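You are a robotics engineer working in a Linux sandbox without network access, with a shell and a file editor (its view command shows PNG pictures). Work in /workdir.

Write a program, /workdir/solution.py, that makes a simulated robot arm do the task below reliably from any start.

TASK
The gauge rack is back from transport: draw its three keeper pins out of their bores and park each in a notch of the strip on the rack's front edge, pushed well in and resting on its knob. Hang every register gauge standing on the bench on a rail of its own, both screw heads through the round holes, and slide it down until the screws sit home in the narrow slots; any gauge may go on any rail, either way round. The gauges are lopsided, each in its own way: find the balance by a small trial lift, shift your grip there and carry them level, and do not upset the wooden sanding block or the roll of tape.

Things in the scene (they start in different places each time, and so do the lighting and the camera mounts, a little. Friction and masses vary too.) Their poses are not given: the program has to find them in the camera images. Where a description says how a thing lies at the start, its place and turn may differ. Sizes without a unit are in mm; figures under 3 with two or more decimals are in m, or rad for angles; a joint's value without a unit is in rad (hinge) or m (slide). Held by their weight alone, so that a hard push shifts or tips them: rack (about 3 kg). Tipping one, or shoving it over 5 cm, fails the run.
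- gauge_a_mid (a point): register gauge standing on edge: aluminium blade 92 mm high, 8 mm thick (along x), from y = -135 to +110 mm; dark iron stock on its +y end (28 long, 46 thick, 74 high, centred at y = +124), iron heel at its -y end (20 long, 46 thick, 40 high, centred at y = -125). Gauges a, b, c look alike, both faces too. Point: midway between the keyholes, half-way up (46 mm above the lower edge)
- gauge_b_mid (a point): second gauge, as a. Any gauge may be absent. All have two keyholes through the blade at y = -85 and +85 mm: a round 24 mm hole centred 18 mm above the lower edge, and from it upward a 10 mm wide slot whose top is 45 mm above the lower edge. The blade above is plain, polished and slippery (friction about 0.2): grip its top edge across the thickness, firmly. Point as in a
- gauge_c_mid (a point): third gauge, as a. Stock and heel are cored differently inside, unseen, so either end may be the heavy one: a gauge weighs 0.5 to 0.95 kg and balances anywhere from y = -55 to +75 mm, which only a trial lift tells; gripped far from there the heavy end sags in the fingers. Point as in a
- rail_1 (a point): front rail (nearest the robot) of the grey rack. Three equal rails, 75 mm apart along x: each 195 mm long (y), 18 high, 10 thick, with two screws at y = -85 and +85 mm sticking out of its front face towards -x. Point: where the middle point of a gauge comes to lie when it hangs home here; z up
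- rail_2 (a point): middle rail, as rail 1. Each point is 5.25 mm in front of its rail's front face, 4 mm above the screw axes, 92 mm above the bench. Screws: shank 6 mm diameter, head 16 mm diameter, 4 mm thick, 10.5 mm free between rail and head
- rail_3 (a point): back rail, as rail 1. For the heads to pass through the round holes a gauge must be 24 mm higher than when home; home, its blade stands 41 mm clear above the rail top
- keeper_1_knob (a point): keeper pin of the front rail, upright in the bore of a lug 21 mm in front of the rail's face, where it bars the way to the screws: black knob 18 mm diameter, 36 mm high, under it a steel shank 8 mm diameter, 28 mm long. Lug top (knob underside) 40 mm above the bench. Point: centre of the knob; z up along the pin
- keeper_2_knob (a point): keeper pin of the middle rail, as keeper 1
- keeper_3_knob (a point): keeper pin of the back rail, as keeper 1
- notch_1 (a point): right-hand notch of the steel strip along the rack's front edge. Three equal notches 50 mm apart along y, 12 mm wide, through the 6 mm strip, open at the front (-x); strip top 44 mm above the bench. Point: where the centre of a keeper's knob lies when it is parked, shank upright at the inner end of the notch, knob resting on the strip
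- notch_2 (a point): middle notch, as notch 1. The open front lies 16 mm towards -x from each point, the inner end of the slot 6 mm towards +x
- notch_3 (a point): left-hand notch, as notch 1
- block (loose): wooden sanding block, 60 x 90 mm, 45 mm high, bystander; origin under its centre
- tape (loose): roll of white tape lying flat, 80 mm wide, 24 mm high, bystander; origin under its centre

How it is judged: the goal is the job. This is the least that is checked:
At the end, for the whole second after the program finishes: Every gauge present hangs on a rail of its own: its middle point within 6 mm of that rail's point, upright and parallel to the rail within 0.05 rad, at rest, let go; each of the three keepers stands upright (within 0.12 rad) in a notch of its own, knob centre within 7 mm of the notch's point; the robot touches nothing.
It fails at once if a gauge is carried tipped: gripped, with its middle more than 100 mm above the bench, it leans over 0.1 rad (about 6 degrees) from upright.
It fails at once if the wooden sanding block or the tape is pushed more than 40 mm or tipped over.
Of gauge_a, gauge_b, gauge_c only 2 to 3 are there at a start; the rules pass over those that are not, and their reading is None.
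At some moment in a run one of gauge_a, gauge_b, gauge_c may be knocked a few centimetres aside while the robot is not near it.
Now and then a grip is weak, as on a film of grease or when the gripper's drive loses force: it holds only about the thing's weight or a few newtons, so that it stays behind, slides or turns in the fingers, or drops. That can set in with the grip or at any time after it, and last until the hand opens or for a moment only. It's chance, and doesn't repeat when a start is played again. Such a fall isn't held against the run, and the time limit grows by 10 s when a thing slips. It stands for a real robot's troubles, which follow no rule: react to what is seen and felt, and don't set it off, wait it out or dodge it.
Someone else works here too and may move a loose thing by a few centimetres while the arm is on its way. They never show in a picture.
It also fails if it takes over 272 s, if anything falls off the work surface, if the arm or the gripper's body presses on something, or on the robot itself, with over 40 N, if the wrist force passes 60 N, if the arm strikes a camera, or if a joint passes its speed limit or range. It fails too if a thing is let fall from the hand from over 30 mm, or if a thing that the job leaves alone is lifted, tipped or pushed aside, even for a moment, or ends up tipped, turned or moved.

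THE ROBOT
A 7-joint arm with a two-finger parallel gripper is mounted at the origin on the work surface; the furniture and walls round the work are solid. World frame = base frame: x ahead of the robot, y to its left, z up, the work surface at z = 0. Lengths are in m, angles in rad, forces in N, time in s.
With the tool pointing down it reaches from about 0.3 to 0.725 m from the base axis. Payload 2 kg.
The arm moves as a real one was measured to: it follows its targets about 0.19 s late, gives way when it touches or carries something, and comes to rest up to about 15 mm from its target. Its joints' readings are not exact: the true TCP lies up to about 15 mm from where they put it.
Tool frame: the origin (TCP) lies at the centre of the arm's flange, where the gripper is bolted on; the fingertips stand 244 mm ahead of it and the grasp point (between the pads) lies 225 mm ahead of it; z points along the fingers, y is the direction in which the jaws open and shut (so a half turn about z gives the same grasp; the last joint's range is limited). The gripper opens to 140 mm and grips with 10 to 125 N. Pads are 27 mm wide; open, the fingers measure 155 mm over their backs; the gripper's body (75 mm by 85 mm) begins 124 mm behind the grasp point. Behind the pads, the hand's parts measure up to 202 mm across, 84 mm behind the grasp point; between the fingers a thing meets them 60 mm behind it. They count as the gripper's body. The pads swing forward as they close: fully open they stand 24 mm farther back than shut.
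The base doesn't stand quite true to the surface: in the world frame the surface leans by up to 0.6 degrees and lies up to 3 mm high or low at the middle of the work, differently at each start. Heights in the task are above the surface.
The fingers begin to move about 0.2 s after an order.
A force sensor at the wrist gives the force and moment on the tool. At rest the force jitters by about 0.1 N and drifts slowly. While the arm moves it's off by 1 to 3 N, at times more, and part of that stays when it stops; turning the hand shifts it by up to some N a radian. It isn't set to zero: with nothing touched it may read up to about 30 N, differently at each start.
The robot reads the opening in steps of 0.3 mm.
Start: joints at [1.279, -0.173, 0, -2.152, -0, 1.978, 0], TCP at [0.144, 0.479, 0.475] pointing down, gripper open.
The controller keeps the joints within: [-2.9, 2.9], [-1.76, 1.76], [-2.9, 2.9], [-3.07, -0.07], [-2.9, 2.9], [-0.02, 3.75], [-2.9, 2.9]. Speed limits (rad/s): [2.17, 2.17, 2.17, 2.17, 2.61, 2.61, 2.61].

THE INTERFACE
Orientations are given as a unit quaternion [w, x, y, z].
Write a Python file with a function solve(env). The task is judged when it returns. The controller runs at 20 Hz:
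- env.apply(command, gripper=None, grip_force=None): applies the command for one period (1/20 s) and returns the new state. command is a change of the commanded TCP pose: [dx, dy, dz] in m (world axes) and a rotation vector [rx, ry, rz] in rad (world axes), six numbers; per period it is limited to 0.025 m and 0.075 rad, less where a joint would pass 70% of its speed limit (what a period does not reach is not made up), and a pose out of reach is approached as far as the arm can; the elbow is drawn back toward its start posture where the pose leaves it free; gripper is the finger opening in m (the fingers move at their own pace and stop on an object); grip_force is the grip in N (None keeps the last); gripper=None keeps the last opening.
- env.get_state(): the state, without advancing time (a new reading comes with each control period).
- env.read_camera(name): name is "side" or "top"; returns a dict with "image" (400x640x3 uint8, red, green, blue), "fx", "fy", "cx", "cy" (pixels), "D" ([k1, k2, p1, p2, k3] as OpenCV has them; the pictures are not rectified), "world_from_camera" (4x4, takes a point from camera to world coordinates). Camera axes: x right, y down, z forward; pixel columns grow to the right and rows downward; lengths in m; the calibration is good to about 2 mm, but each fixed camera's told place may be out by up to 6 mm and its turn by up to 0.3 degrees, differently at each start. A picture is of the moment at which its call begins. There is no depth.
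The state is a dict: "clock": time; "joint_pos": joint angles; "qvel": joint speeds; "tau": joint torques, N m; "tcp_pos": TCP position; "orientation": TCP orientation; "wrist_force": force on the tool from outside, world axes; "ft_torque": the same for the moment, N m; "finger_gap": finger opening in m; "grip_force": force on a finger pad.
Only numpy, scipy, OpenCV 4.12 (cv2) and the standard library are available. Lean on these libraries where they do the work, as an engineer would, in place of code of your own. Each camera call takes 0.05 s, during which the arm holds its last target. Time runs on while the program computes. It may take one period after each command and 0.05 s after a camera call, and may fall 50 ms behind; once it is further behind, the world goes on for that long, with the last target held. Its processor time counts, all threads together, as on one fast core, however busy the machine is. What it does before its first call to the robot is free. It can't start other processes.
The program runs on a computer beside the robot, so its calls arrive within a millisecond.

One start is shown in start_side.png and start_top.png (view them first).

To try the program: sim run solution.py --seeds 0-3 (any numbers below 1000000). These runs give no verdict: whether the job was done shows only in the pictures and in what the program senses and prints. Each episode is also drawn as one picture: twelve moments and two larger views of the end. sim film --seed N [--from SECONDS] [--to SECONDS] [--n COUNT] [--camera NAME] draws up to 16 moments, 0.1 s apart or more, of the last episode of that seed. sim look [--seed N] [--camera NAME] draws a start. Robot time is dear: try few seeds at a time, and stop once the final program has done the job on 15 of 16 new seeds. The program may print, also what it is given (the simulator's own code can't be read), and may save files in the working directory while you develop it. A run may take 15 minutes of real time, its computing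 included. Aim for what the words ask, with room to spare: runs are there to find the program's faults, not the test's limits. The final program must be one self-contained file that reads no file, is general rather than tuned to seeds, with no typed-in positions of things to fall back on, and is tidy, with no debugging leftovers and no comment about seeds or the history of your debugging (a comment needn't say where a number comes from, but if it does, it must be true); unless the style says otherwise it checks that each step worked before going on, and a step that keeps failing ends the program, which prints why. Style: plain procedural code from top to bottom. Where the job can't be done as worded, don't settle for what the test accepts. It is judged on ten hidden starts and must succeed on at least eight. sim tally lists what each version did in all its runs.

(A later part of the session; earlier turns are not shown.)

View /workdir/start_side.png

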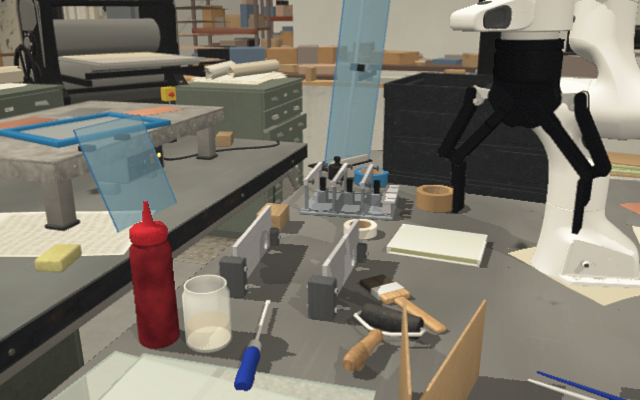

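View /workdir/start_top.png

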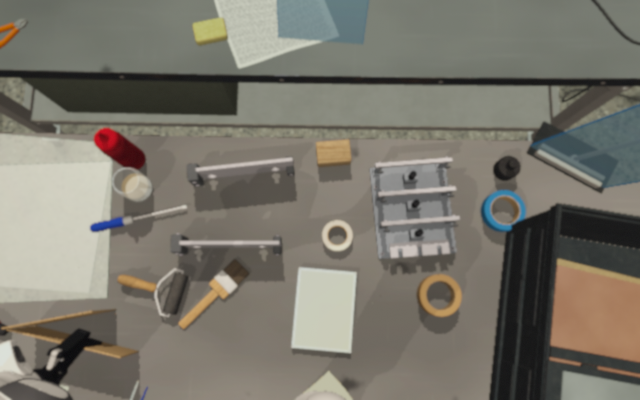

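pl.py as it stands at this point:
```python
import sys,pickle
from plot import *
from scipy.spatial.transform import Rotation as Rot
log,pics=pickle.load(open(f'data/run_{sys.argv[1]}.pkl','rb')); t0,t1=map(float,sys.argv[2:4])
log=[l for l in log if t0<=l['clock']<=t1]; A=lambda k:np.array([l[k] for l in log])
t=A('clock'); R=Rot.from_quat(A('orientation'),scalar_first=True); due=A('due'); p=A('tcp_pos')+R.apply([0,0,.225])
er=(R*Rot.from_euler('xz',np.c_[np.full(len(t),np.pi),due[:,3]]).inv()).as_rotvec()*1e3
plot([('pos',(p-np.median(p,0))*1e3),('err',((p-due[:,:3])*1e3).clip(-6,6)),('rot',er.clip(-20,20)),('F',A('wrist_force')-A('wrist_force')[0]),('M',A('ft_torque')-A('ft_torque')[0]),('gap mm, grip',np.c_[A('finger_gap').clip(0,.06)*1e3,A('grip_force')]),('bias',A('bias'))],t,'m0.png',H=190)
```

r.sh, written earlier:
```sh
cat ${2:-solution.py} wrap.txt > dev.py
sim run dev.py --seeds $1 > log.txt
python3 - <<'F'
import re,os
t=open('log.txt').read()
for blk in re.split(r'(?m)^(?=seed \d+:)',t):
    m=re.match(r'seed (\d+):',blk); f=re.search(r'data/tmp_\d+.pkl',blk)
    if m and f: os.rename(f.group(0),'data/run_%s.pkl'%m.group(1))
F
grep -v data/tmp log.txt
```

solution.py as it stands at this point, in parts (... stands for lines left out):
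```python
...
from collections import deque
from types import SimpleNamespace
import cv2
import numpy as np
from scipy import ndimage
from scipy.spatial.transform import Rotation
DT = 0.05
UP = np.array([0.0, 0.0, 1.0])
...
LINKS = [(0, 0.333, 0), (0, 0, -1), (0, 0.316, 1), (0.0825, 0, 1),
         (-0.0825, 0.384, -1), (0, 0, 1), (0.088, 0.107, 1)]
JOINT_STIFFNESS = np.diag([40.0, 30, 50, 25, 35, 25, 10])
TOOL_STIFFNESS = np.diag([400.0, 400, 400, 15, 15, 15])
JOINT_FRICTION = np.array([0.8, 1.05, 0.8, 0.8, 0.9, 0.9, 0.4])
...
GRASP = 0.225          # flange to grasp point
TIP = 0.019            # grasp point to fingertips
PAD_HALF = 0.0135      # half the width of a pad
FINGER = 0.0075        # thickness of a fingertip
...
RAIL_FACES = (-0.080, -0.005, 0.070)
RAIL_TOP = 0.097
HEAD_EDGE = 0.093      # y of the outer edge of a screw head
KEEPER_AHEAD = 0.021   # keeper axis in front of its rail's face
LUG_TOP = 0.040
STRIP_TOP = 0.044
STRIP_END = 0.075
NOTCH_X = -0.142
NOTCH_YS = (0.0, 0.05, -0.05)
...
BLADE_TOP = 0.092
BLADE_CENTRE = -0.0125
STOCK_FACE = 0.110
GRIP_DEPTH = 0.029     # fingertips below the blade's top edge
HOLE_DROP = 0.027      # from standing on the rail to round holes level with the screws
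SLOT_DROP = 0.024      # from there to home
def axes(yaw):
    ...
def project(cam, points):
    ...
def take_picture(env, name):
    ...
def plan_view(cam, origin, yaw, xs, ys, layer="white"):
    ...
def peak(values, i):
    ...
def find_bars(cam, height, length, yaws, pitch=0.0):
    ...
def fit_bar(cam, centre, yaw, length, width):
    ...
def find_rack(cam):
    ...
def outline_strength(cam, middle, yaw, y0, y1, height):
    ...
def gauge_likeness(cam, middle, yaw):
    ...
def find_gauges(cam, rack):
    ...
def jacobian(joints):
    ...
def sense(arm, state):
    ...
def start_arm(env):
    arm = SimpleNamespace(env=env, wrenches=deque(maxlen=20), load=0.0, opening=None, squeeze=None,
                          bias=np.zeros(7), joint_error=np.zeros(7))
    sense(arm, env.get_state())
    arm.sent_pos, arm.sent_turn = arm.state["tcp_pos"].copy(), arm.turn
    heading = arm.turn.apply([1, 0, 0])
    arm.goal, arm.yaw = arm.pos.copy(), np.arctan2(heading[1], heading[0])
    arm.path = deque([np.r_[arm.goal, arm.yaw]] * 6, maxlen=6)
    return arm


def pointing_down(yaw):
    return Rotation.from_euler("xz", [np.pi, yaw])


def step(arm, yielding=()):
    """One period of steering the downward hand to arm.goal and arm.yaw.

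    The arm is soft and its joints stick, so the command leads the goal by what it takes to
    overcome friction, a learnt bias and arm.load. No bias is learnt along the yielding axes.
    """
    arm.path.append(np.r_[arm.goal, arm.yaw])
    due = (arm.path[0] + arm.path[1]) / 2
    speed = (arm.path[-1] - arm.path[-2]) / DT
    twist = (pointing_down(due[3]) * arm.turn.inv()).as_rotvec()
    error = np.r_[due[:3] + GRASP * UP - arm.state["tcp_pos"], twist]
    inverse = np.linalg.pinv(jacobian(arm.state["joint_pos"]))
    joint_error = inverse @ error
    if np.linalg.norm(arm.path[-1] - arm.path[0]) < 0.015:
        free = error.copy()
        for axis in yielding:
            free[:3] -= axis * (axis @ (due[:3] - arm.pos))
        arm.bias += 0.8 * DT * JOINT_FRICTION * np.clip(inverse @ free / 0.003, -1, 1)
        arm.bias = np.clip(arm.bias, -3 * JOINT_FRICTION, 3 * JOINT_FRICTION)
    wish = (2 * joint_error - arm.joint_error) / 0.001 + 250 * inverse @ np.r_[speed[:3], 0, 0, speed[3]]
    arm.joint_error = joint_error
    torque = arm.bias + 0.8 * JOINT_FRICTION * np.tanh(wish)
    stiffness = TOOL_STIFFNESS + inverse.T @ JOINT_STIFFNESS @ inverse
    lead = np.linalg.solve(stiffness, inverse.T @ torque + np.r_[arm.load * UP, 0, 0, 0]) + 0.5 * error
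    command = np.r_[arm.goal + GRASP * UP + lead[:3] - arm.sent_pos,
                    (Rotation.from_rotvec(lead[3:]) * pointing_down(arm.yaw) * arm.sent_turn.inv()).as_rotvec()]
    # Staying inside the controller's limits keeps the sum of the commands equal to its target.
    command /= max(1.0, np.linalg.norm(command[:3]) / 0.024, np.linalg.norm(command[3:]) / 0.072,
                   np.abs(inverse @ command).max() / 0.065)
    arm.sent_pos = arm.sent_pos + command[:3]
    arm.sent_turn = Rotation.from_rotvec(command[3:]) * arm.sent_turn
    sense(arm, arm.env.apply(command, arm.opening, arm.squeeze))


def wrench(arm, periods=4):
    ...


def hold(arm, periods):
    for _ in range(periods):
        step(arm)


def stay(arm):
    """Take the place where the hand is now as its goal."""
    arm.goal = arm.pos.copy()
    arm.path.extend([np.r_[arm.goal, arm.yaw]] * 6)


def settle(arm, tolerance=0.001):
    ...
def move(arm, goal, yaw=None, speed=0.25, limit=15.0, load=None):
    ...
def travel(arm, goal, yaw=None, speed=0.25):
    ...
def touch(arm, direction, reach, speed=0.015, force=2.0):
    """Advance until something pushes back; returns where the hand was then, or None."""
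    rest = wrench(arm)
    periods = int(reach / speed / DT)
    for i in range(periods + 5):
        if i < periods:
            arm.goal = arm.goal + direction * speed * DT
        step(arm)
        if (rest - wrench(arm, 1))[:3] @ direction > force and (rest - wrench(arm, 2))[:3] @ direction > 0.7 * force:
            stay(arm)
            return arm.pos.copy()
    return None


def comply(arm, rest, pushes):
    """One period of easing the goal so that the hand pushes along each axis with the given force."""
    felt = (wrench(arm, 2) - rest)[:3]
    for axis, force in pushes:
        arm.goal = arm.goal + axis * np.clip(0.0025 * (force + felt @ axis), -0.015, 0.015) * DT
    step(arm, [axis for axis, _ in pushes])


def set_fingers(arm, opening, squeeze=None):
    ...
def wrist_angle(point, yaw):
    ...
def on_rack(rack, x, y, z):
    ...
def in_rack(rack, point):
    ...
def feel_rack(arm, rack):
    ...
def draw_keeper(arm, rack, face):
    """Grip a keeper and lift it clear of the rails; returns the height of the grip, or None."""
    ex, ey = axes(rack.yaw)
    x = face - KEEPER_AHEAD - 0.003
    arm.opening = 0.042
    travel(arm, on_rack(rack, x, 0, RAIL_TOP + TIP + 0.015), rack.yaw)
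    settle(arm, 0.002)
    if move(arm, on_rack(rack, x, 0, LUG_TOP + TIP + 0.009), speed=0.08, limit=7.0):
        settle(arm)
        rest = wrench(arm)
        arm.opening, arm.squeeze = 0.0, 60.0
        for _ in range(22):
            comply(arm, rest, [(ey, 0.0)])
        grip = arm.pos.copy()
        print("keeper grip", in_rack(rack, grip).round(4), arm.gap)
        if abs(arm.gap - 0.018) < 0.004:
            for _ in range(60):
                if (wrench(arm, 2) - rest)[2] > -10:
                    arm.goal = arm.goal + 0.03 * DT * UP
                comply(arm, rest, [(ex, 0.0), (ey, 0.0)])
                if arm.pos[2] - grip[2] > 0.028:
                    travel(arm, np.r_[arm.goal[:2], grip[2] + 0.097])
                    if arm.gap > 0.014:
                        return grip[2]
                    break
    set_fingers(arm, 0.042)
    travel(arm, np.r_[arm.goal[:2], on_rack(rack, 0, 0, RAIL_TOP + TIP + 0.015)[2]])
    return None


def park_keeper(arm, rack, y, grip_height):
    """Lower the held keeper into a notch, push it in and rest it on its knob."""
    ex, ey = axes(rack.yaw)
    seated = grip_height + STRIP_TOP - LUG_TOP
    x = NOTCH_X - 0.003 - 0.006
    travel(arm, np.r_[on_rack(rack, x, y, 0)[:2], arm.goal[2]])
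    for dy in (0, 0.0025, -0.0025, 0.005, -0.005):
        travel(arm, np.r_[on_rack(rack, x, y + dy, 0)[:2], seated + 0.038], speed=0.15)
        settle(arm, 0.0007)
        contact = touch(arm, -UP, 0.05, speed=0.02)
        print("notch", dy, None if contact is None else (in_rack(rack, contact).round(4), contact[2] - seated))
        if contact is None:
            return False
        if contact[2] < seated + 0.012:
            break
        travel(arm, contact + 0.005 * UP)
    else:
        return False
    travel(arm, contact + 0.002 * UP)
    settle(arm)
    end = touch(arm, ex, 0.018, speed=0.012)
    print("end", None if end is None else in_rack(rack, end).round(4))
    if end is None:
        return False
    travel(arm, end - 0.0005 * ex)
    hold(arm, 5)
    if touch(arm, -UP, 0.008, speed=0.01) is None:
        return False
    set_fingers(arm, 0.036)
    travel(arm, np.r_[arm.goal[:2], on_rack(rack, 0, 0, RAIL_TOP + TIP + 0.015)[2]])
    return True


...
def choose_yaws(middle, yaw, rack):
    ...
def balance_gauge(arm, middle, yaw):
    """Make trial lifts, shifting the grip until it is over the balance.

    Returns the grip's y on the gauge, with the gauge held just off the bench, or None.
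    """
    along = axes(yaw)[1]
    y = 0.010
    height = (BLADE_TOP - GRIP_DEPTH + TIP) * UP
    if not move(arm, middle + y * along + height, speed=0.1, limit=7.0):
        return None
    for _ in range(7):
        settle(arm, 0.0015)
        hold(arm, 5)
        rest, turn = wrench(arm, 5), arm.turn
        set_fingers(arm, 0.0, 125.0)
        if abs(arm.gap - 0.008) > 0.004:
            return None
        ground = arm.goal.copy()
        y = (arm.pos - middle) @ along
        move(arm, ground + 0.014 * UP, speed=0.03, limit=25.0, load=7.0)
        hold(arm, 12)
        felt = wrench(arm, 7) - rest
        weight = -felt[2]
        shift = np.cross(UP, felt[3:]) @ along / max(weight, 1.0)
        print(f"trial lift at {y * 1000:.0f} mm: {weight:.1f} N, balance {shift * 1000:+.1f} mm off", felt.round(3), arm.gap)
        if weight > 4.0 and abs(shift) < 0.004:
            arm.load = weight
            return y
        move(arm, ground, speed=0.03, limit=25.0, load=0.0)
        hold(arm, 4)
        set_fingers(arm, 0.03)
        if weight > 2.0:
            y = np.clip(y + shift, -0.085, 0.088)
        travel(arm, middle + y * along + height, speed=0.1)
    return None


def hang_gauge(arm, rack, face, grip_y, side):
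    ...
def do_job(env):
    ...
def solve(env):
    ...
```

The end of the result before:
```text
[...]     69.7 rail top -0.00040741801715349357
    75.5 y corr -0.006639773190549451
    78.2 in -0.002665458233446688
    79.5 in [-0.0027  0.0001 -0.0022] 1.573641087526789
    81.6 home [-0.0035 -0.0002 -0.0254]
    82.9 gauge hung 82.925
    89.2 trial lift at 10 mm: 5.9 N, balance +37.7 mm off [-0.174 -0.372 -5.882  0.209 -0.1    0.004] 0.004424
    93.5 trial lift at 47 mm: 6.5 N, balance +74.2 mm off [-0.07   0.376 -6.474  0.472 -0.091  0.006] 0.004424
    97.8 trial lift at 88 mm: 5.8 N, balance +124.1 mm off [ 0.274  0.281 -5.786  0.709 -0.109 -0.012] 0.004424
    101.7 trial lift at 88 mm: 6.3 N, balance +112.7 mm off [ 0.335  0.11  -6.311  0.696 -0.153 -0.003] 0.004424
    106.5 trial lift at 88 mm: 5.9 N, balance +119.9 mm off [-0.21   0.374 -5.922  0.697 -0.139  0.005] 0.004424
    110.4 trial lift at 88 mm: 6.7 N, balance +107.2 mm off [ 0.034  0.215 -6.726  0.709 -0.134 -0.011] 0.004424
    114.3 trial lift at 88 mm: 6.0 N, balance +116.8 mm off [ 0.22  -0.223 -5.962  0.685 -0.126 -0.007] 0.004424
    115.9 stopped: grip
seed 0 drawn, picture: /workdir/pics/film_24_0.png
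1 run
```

```bash
cd /workdir; python3 pl.py 0 0 42; mv m0.png m1.png; python3 pl.py 0 56 100
```

View /workdir/m1.png

View /workdir/m0.png

View /workdir/pics/film_24_0.png

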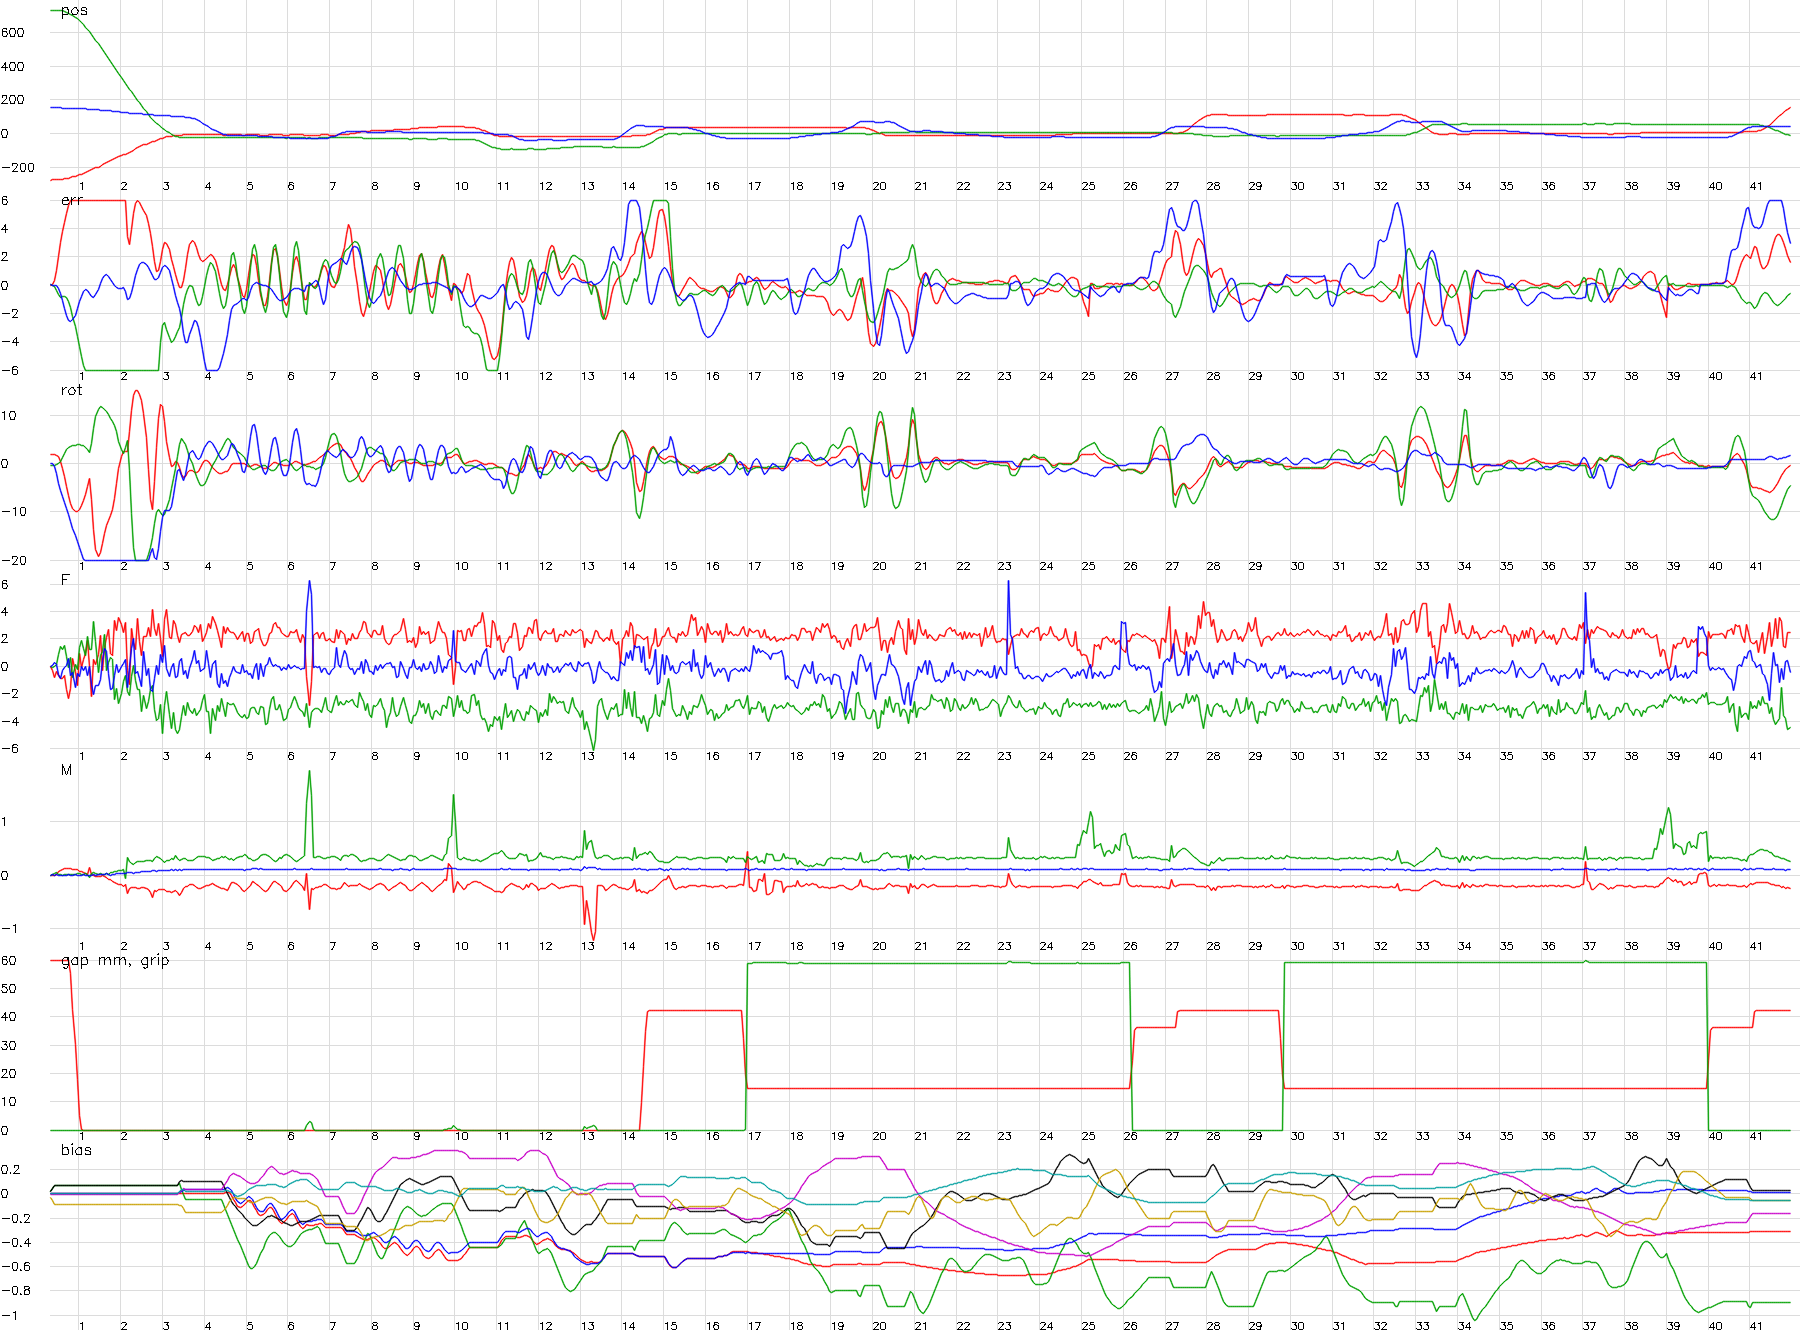

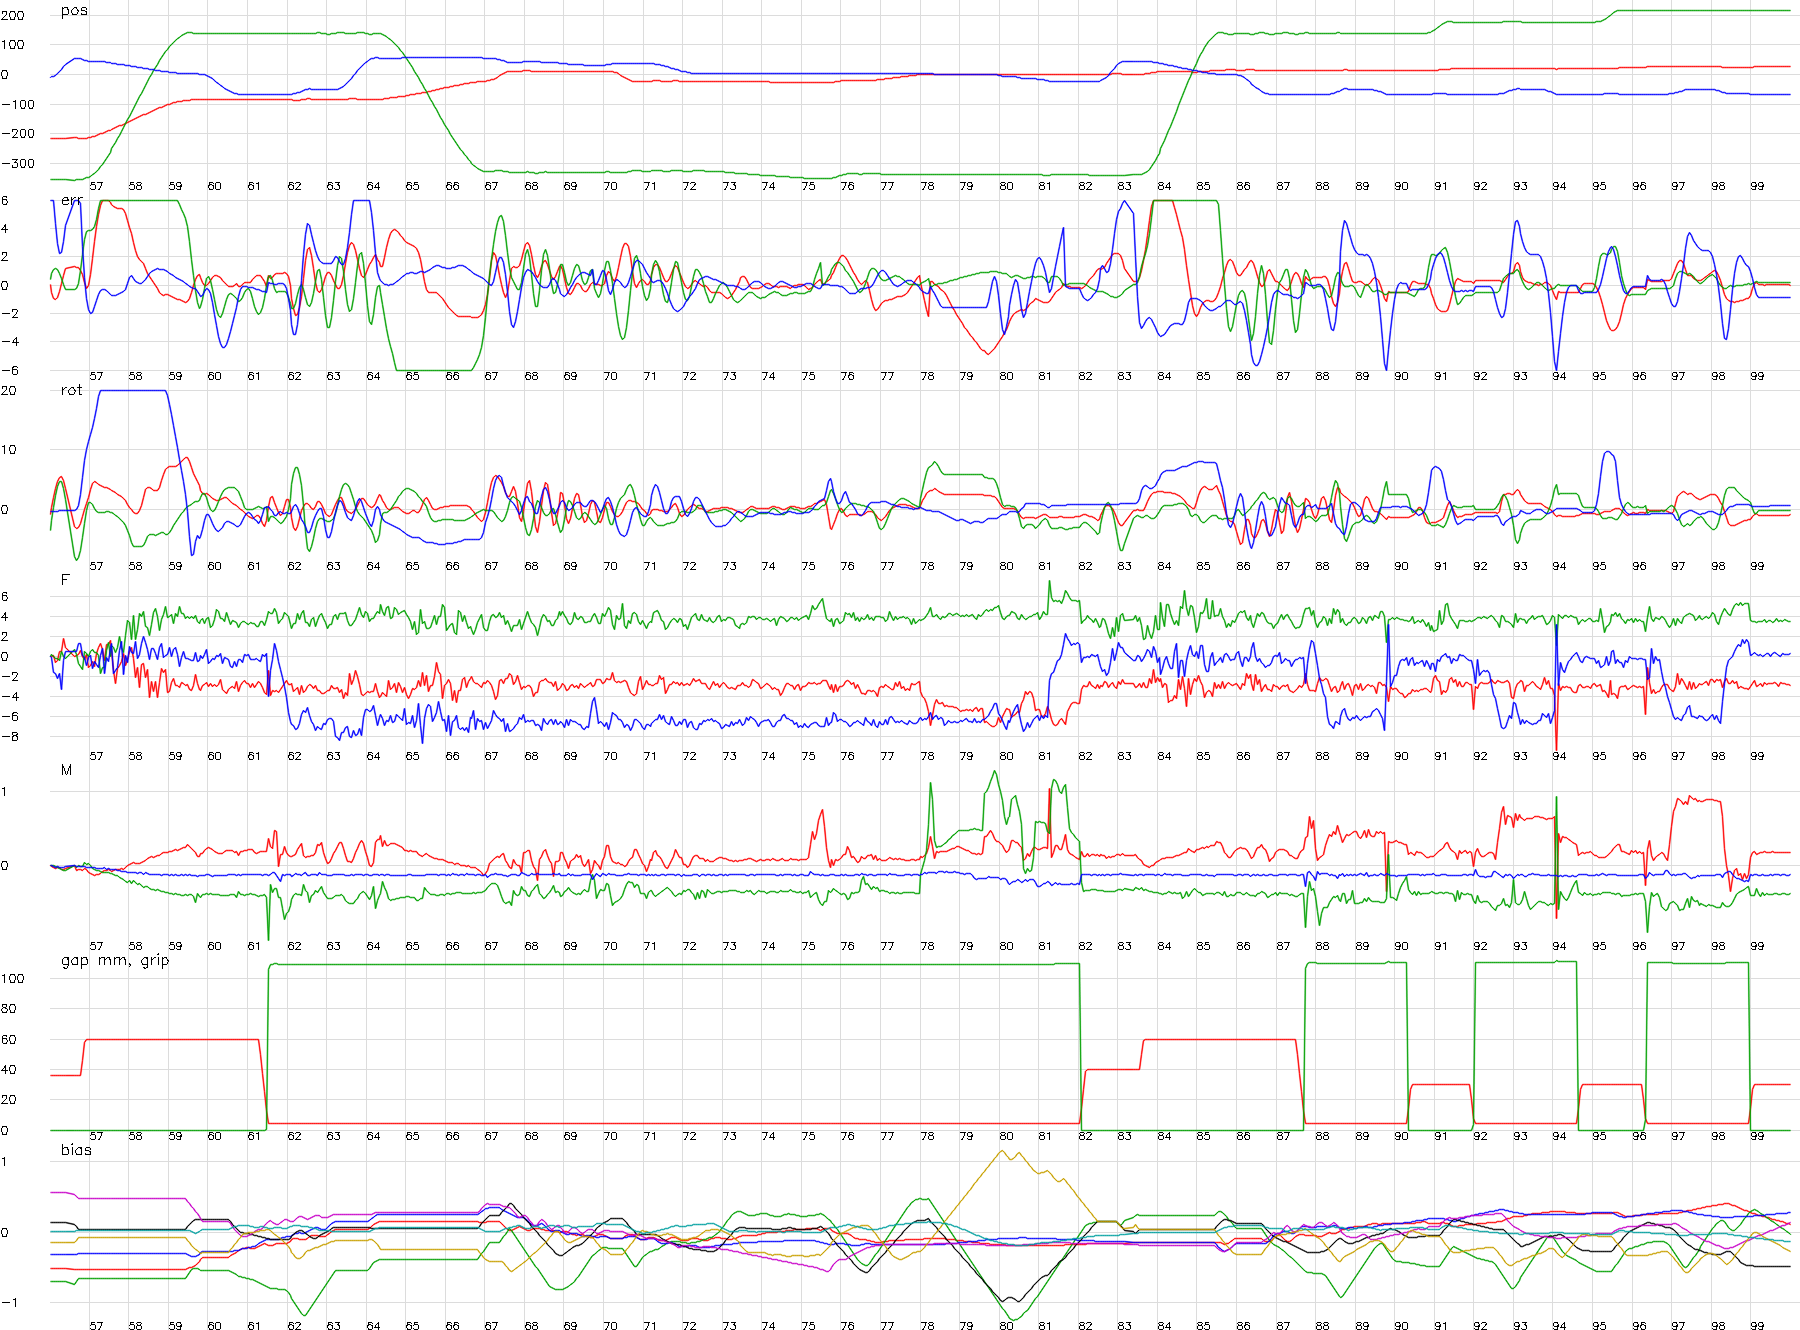

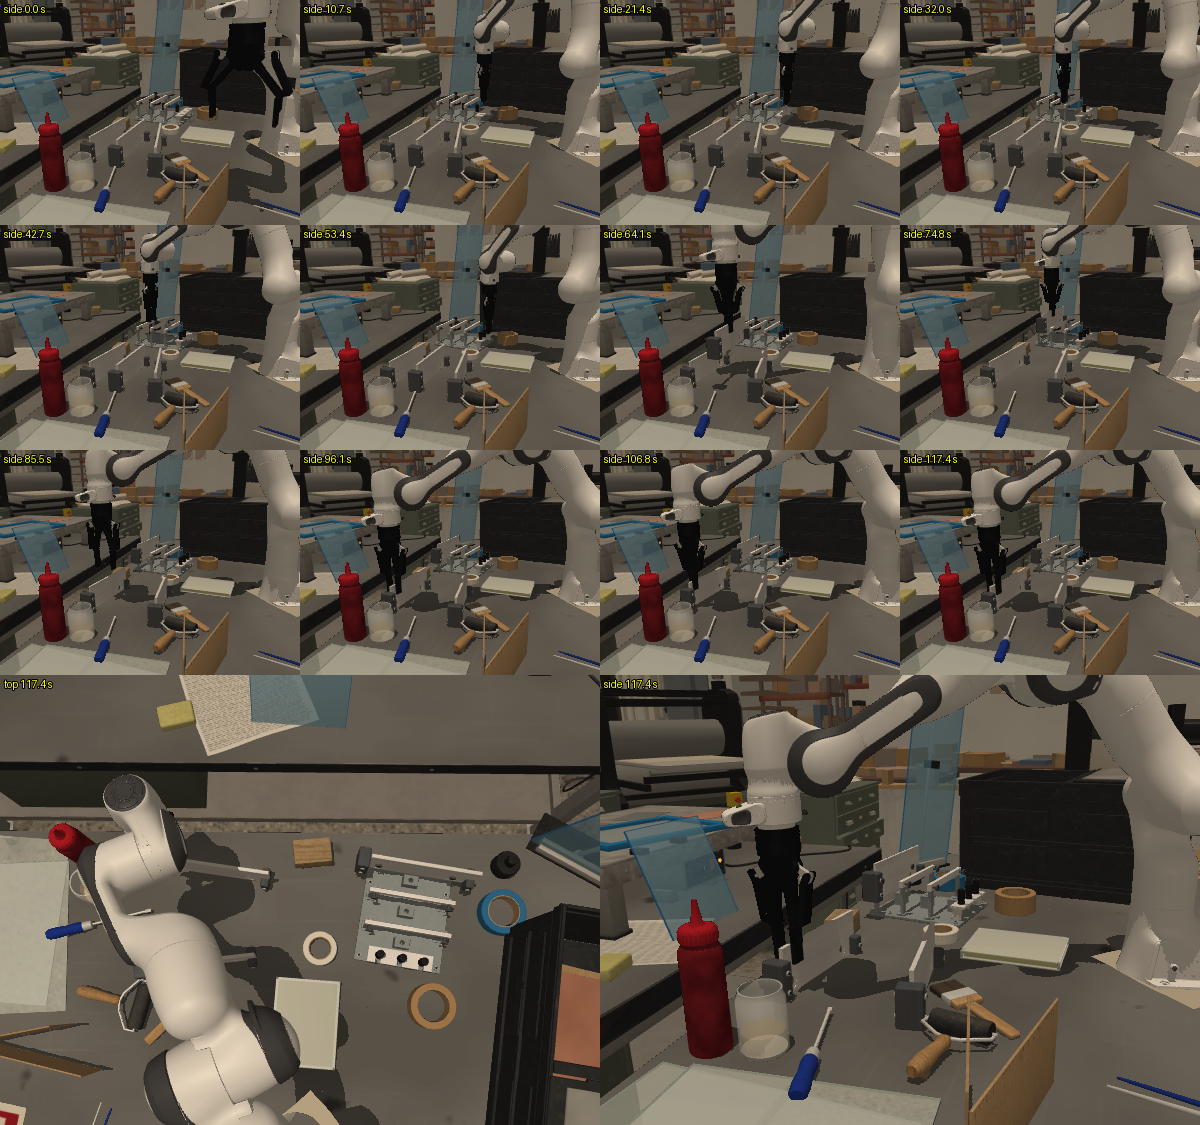

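```bash
cd /workdir; python3 - <<'E'
s=open('solution.py').read()
def rep(a,b,n=1):
    global s
    assert s.count(a)>=1,a
    s=s.replace(a,b)
rep("np.cross(UP, felt[3:])","np.cross(felt[3:], UP)")
rep("bias=np.zeros(7), joint","drift=np.zeros(7), bias=np.zeros(7), joint")
rep("def step(arm, yielding=()):","def step(arm, pushes=()):")
rep('''    inverse = np.linalg.pinv(jacobian(arm.state["joint_pos"]))
''','''    jac = jacobian(arm.state["joint_pos"])
    inverse = np.linalg.pinv(jac)
    arm.drift += 0.15 * (arm.state["qvel"] - inverse @ jac @ arm.state["qvel"] - arm.drift)
''')
rep("for axis in yielding:","for axis, _ in pushes:")
rep('''    torque = arm.bias + 0.8 * JOINT_FRICTION * np.tanh(wish)
''','''    # A joint that the elbow's drift keeps turning does not stick.
    torque = arm.bias + 0.8 * JOINT_FRICTION * np.tanh(wish) / (1 + (arm.drift / 0.008) ** 2)
    exerted = sum((axis * force for axis, force in pushes), arm.load * UP)
''')
rep("np.r_[arm.load * UP, 0, 0, 0]) + 0.5","np.r_[exerted, np.cross(exerted, GRASP * UP)]) + 0.5")
rep("step(arm, [axis for axis, _ in pushes])","step(arm, pushes)")
rep('''        step(arm)
        if (rest - wrench(arm, 1))[:3] @ direction > force and (rest - wrench(arm, 2))[:3] @ direction > 0.7 * force:
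''','''        before = arm.pos
        step(arm)
        stalled = (arm.pos - before) @ direction < 0.5 * speed * DT
        if stalled and i > 3 and (rest - wrench(arm, 1))[:3] @ direction > force:
''')
rep('''def stay(arm):''','''def weigh(arm):
    """The wrist reading with the command frozen and the arm at rest."""
    for _ in range(12):
        sense(arm, arm.env.apply(np.zeros(6), arm.opening, arm.squeeze))
    return wrench(arm, 7)


def stay(arm):''')
rep('''        hold(arm, 5)
        rest, turn = wrench(arm, 5), arm.turn
''','''        rest = weigh(arm)
''')
rep('''        hold(arm, 12)
        felt = wrench(arm, 7) - rest
''','''        hold(arm, 8)
        felt = weigh(arm) - rest
''')
rep("abs(arm.gap - 0.018) < 0.004","0.011 < arm.gap < 0.021")
rep("arm.gap > 0.014","arm.gap > 0.011")
rep("abs(arm.gap - 0.008) > 0.004","not 0.002 < arm.gap < 0.011")
open('solution.py','w').write(s)
E
bash r.sh 1-4
```

```text
seed 1: ran (147.49 s, 0.54 s of it while the program computed)
  peaks (forces smoothed over 0.04 s; joint_speed as a share of its limit): {'wrist_N': 25.92, 'joint_speed': 0.48}; upsets: ['gauge_b knocked at 40.0 s']
  printed:
    14.2 rack felt [  6.8 -16.8   3.3] mm from where it was seen
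    17.8 keeper grip [-0.1039 -0.0003  0.0683] 0.014535999999999999
    24.4 notch 0 (array([-0.1505, -0.0003,  0.0726]), np.float64(0.00027643153124395914))
    26.4 end [-0.1414 -0.0004  0.0739]
    28.3 keeper parked 28.3083
    31.9 keeper grip [-0.0291 -0.0009  0.0684] 0.014535999999999999
    38.8 notch 0 (array([-0.1507,  0.0498,  0.0729]), np.float64(0.00047774593846064417))
    40.7 end [-0.1411  0.0496  0.0741]
    42.6 keeper parked 42.5583
    46.5 keeper grip [ 0.0459 -0.0006  0.0684] 0.014535999999999999
    53.7 notch 0 (array([-0.1504, -0.0503,  0.0734]), np.float64(0.0010023661219123459))
    55.7 end [-0.143  -0.0507  0.0744]
    57.5 keeper parked 57.5083
    64.9 trial lift at 8 mm: 6.6 N, balance +30.6 mm off [-0.1   -0.236 -6.634 -0.146 -0.141 -0.001] 0.004424
    70.0 trial lift at 38 mm: 7.3 N, balance -3.2 mm off [-0.089  0.127 -7.306  0.026  0.007  0.   ] 0.004424
    76.7 rail top 0.002075316149252049
    82.0 y corr -0.00491876698371712
    84.8 in -0.0022009987482158877
    86.1 in [-0.0021  0.0004 -0.0011] -1.5756928505943772
    88.3 home [-0.0026 -0.0006 -0.0251]
    89.6 gauge hung 89.5833
    97.2 trial lift at 10 mm: 6.4 N, balance -53.0 mm off [-0.135  0.118 -6.389 -0.122 -0.316 -0.003] 0.004424
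    102.7 trial lift at -43 mm: 6.0 N, balance -0.7 mm off [ 0.134  0.147 -5.954 -0.007 -0.002  0.002] 0.004424
    109.0 rail top -0.00026951450899159735
    114.0 y corr 0.0013705561265165978
    117.2 in -0.0021455354927121424
    118.5 in [-0.0021  0.0002 -0.0011] -1.5736756742333315
    120.7 home [-0.0026 -0.0004 -0.0253]
    122.0 gauge hung 121.95
    129.8 trial lift at 11 mm: 7.8 N, balance +37.1 mm off [-0.65   0.281 -7.819  0.091  0.275 -0.004] 0.004424
    134.8 trial lift at 49 mm: 7.9 N, balance -0.2 mm off [ 0.204  0.009 -7.867 -0.002 -0.001  0.003] 0.004424
    143.2 rail top 0.0015703823896580094
    146.0 stopped: hang
seed 2: ran (184.96 s, 0.61 s of it while the program computed)
  peaks (forces smoothed over 0.04 s; joint_speed as a share of its limit): {'wrist_N': 15.03, 'joint_speed': 0.45}; upsets: ['gauge_c knocked at 53.3 s', 'gauge_a was moved 19 mm at 60.4 s']
  printed:
    14.8 rack felt [-0.9 -9.6 -0. ] mm from where it was seen
    18.3 keeper grip [-0.1037 -0.0011  0.0683] 0.014535999999999999
    24.6 notch 0 (array([-0.1504, -0.    ,  0.0721]), np.float64(-0.0002247061856857635))
    26.5 end [-0.1409 -0.0007  0.0732]
    28.4 keeper parked 28.3583
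    31.9 keeper grip [-0.0287 -0.0006  0.0687] 0.014535999999999999
    38.6 notch 0 (array([-0.1506,  0.0496,  0.0722]), np.float64(-0.00044815395640307454))
    40.5 end [-0.141   0.0499  0.0732]
    42.4 keeper parked 42.3583
    46.3 keeper grip [0.0464 0.0004 0.0687] 0.014535999999999999
    53.6 notch 0 (array([-0.1506, -0.0497,  0.071 ]), np.float64(-0.0016854394017406238))
    55.5 end [-0.1418 -0.0492  0.0718]
    57.3 keeper parked 57.3083
    66.4 trial lift at 11 mm: 7.0 N, balance -50.5 mm off [-0.236  0.494 -6.979 -0.343 -0.094  0.009] 0.004424
    71.5 trial lift at -39 mm: -1.2 N, balance +35.8 mm off [-0.928 -0.206  1.193 -0.021  0.401 -0.029] 0.006952
    76.2 trial lift at -39 mm: 6.4 N, balance -4.4 mm off [-0.121 -0.212 -6.431 -0.019 -0.067 -0.003] 0.004424
    80.8 trial lift at -44 mm: 6.0 N, balance +0.4 mm off [ 0.265  0.152 -6.011  0.012 -0.066  0.001] 0.004424
    88.2 rail top -0.00244855306955416
    92.8 y corr -0.002663996486356554
    96.1 in -0.002361773002085274
    97.3 in [-0.0025 -0.0001 -0.0013] 1.569037307614397
    99.5 home [-0.0032  0.0001 -0.0244]
    100.8 gauge hung 100.7667
    107.6 trial lift at 8 mm: 7.3 N, balance +46.6 mm off [ 0.011  0.287 -7.308 -0.313 -0.154  0.002] 0.004424
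    112.9 trial lift at 55 mm: 7.3 N, balance -4.7 mm off [ 0.423  0.041 -7.295  0.053 -0.072  0.001] 0.004424
    117.5 trial lift at 50 mm: 7.4 N, balance +1.2 mm off [-0.241  0.132 -7.393  0.004 -0.054  0.007] 0.004424
    124.8 rail top -0.002281479910578088
    130.1 y corr -0.0045765775250451515
    132.6 in -0.0024614987345180864
    133.8 in [-0.0024 -0.0001 -0.001 ] 1.5715889902618634
    136.0 home [-0.003  -0.0006 -0.0246]
    137.3 gauge hung 137.325
    144.3 trial lift at 9 mm: 7.7 N, balance +6.6 mm off [-0.134  0.787 -7.74  -0.06  -0.072  0.005] 0.004424
    149.0 trial lift at 15 mm: 0.1 N, balance +168.1 mm off [-1.296 -0.049 -0.113 -0.128  0.351  0.048] 0.0056879999999999995
    154.0 trial lift at 15 mm: 7.1 N, balance +4.4 mm off [ 0.283  0.181 -7.111 -0.039 -0.067 -0.   ] 0.004424
    158.6 trial lift at 19 mm: 7.1 N, balance +4.1 mm off [ 0.002  0.091 -7.059 -0.036 -0.055 -0.001] 0.004424
    163.3 trial lift at 22 mm: 7.2 N, balance +5.7 mm off [-0.232  0.221 -7.217 -0.05  -0.073 -0.002] 0.004424
    167.9 trial lift at 27 mm: 7.8 N, balance +2.9 mm off [-0.458 -0.228 -7.756 -0.031 -0.068 -0.005] 0.004424
    175.3 rail top -0.0010913712197706538
    179.5 y corr 0.016383474113143233
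    182.2 in -0.020828639636025922
    183.5 in [-0.02   -0.0042 -0.0009] 1.5392910898233982
    183.5 stopped: hang
seed 3: ran (126.12 s, 0.47 s of it while the program computed)
  peaks (forces smoothed over 0.04 s; joint_speed as a share of its limit): {'wrist_N': 15.02, 'joint_speed': 0.46}; upsets: ['gauge_a was moved 25 mm at 1.5 s', 'gauge_c knocked at 33.3 s']
  printed:
    15.2 rack felt [ 3.1 -3.2 -1.5] mm from where it was seen
    18.9 keeper grip [-0.1041 -0.0003  0.0682] 0.014535999999999999
    25.2 notch 0 (array([-0.1504, -0.0001,  0.0712]), np.float64(-0.001034878438386927))
    27.1 end [-0.142  -0.0007  0.072 ]
    28.9 keeper parked 28.9
    32.5 keeper grip [-0.0287 -0.0007  0.0686] 0.014851999999999999
    39.2 notch 0 (array([-0.1505,  0.0504,  0.0709]), np.float64(-0.0016907566085535564))
    41.1 end [-0.1408  0.0507  0.072 ]
    43.0 keeper parked 42.95
    46.9 keeper grip [0.0463 0.     0.0687] 0.014851999999999999
    54.3 notch 0 (array([-0.1501, -0.0495,  0.0694]), np.float64(-0.0032460164729927188))
    56.1 end [-0.1424 -0.0493  0.0704]
    58.0 keeper parked 58.0
    65.7 trial lift at 11 mm: 7.1 N, balance +8.3 mm off [ 0.212 -0.246 -7.063  0.029 -0.079  0.   ] 0.004424
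    70.4 trial lift at 20 mm: 6.7 N, balance +2.0 mm off [ 0.572 -0.098 -6.672 -0.022 -0.082 -0.002] 0.004424
    77.7 rail top 0.002703859473028092
    81.3 y corr -0.010999703827864818
    84.2 in -0.01523068549787044
    85.5 in [-0.0036  0.0001  0.0004] 1.5696862989856637
    87.6 home [-0.0037  0.0003 -0.0252]
    88.9 gauge hung 88.9167
    96.3 trial lift at 9 mm: 6.6 N, balance +43.1 mm off [ 0.567 -0.062 -6.581 -0.287 -0.072 -0.003] 0.004424
    101.4 trial lift at 52 mm: 6.6 N, balance -1.2 mm off [-0.176  0.132 -6.65   0.005 -0.064 -0.005] 0.004424
    108.7 rail top 0.0016699832104667411
    114.6 y corr -0.011355863943064454
    117.3 in -0.0019543061190114147
    118.5 in [-0.002   0.0001 -0.0013] 1.5646144909945394
    120.7 home [-0.0027 -0.0004 -0.0256]
    122.0 gauge hung 121.975
seed 4: ran (11.16 s, 0.21 s of it while the program computed)
  peaks (forces smoothed over 0.04 s; joint_speed as a share of its limit): {'wrist_N': 1.19, 'joint_speed': 0.38}
  printed:
    9.8 stopped: the rack is not where the camera showed it
seed 1 drawn, picture: /workdir/pics/film_28_1.png
seed 2 drawn, picture: /workdir/pics/film_28_2.png
seed 3 drawn, picture: /workdir/pics/film_28_3.png
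seed 4 drawn, picture: /workdir/pics/film_28_4.png
4 run
```

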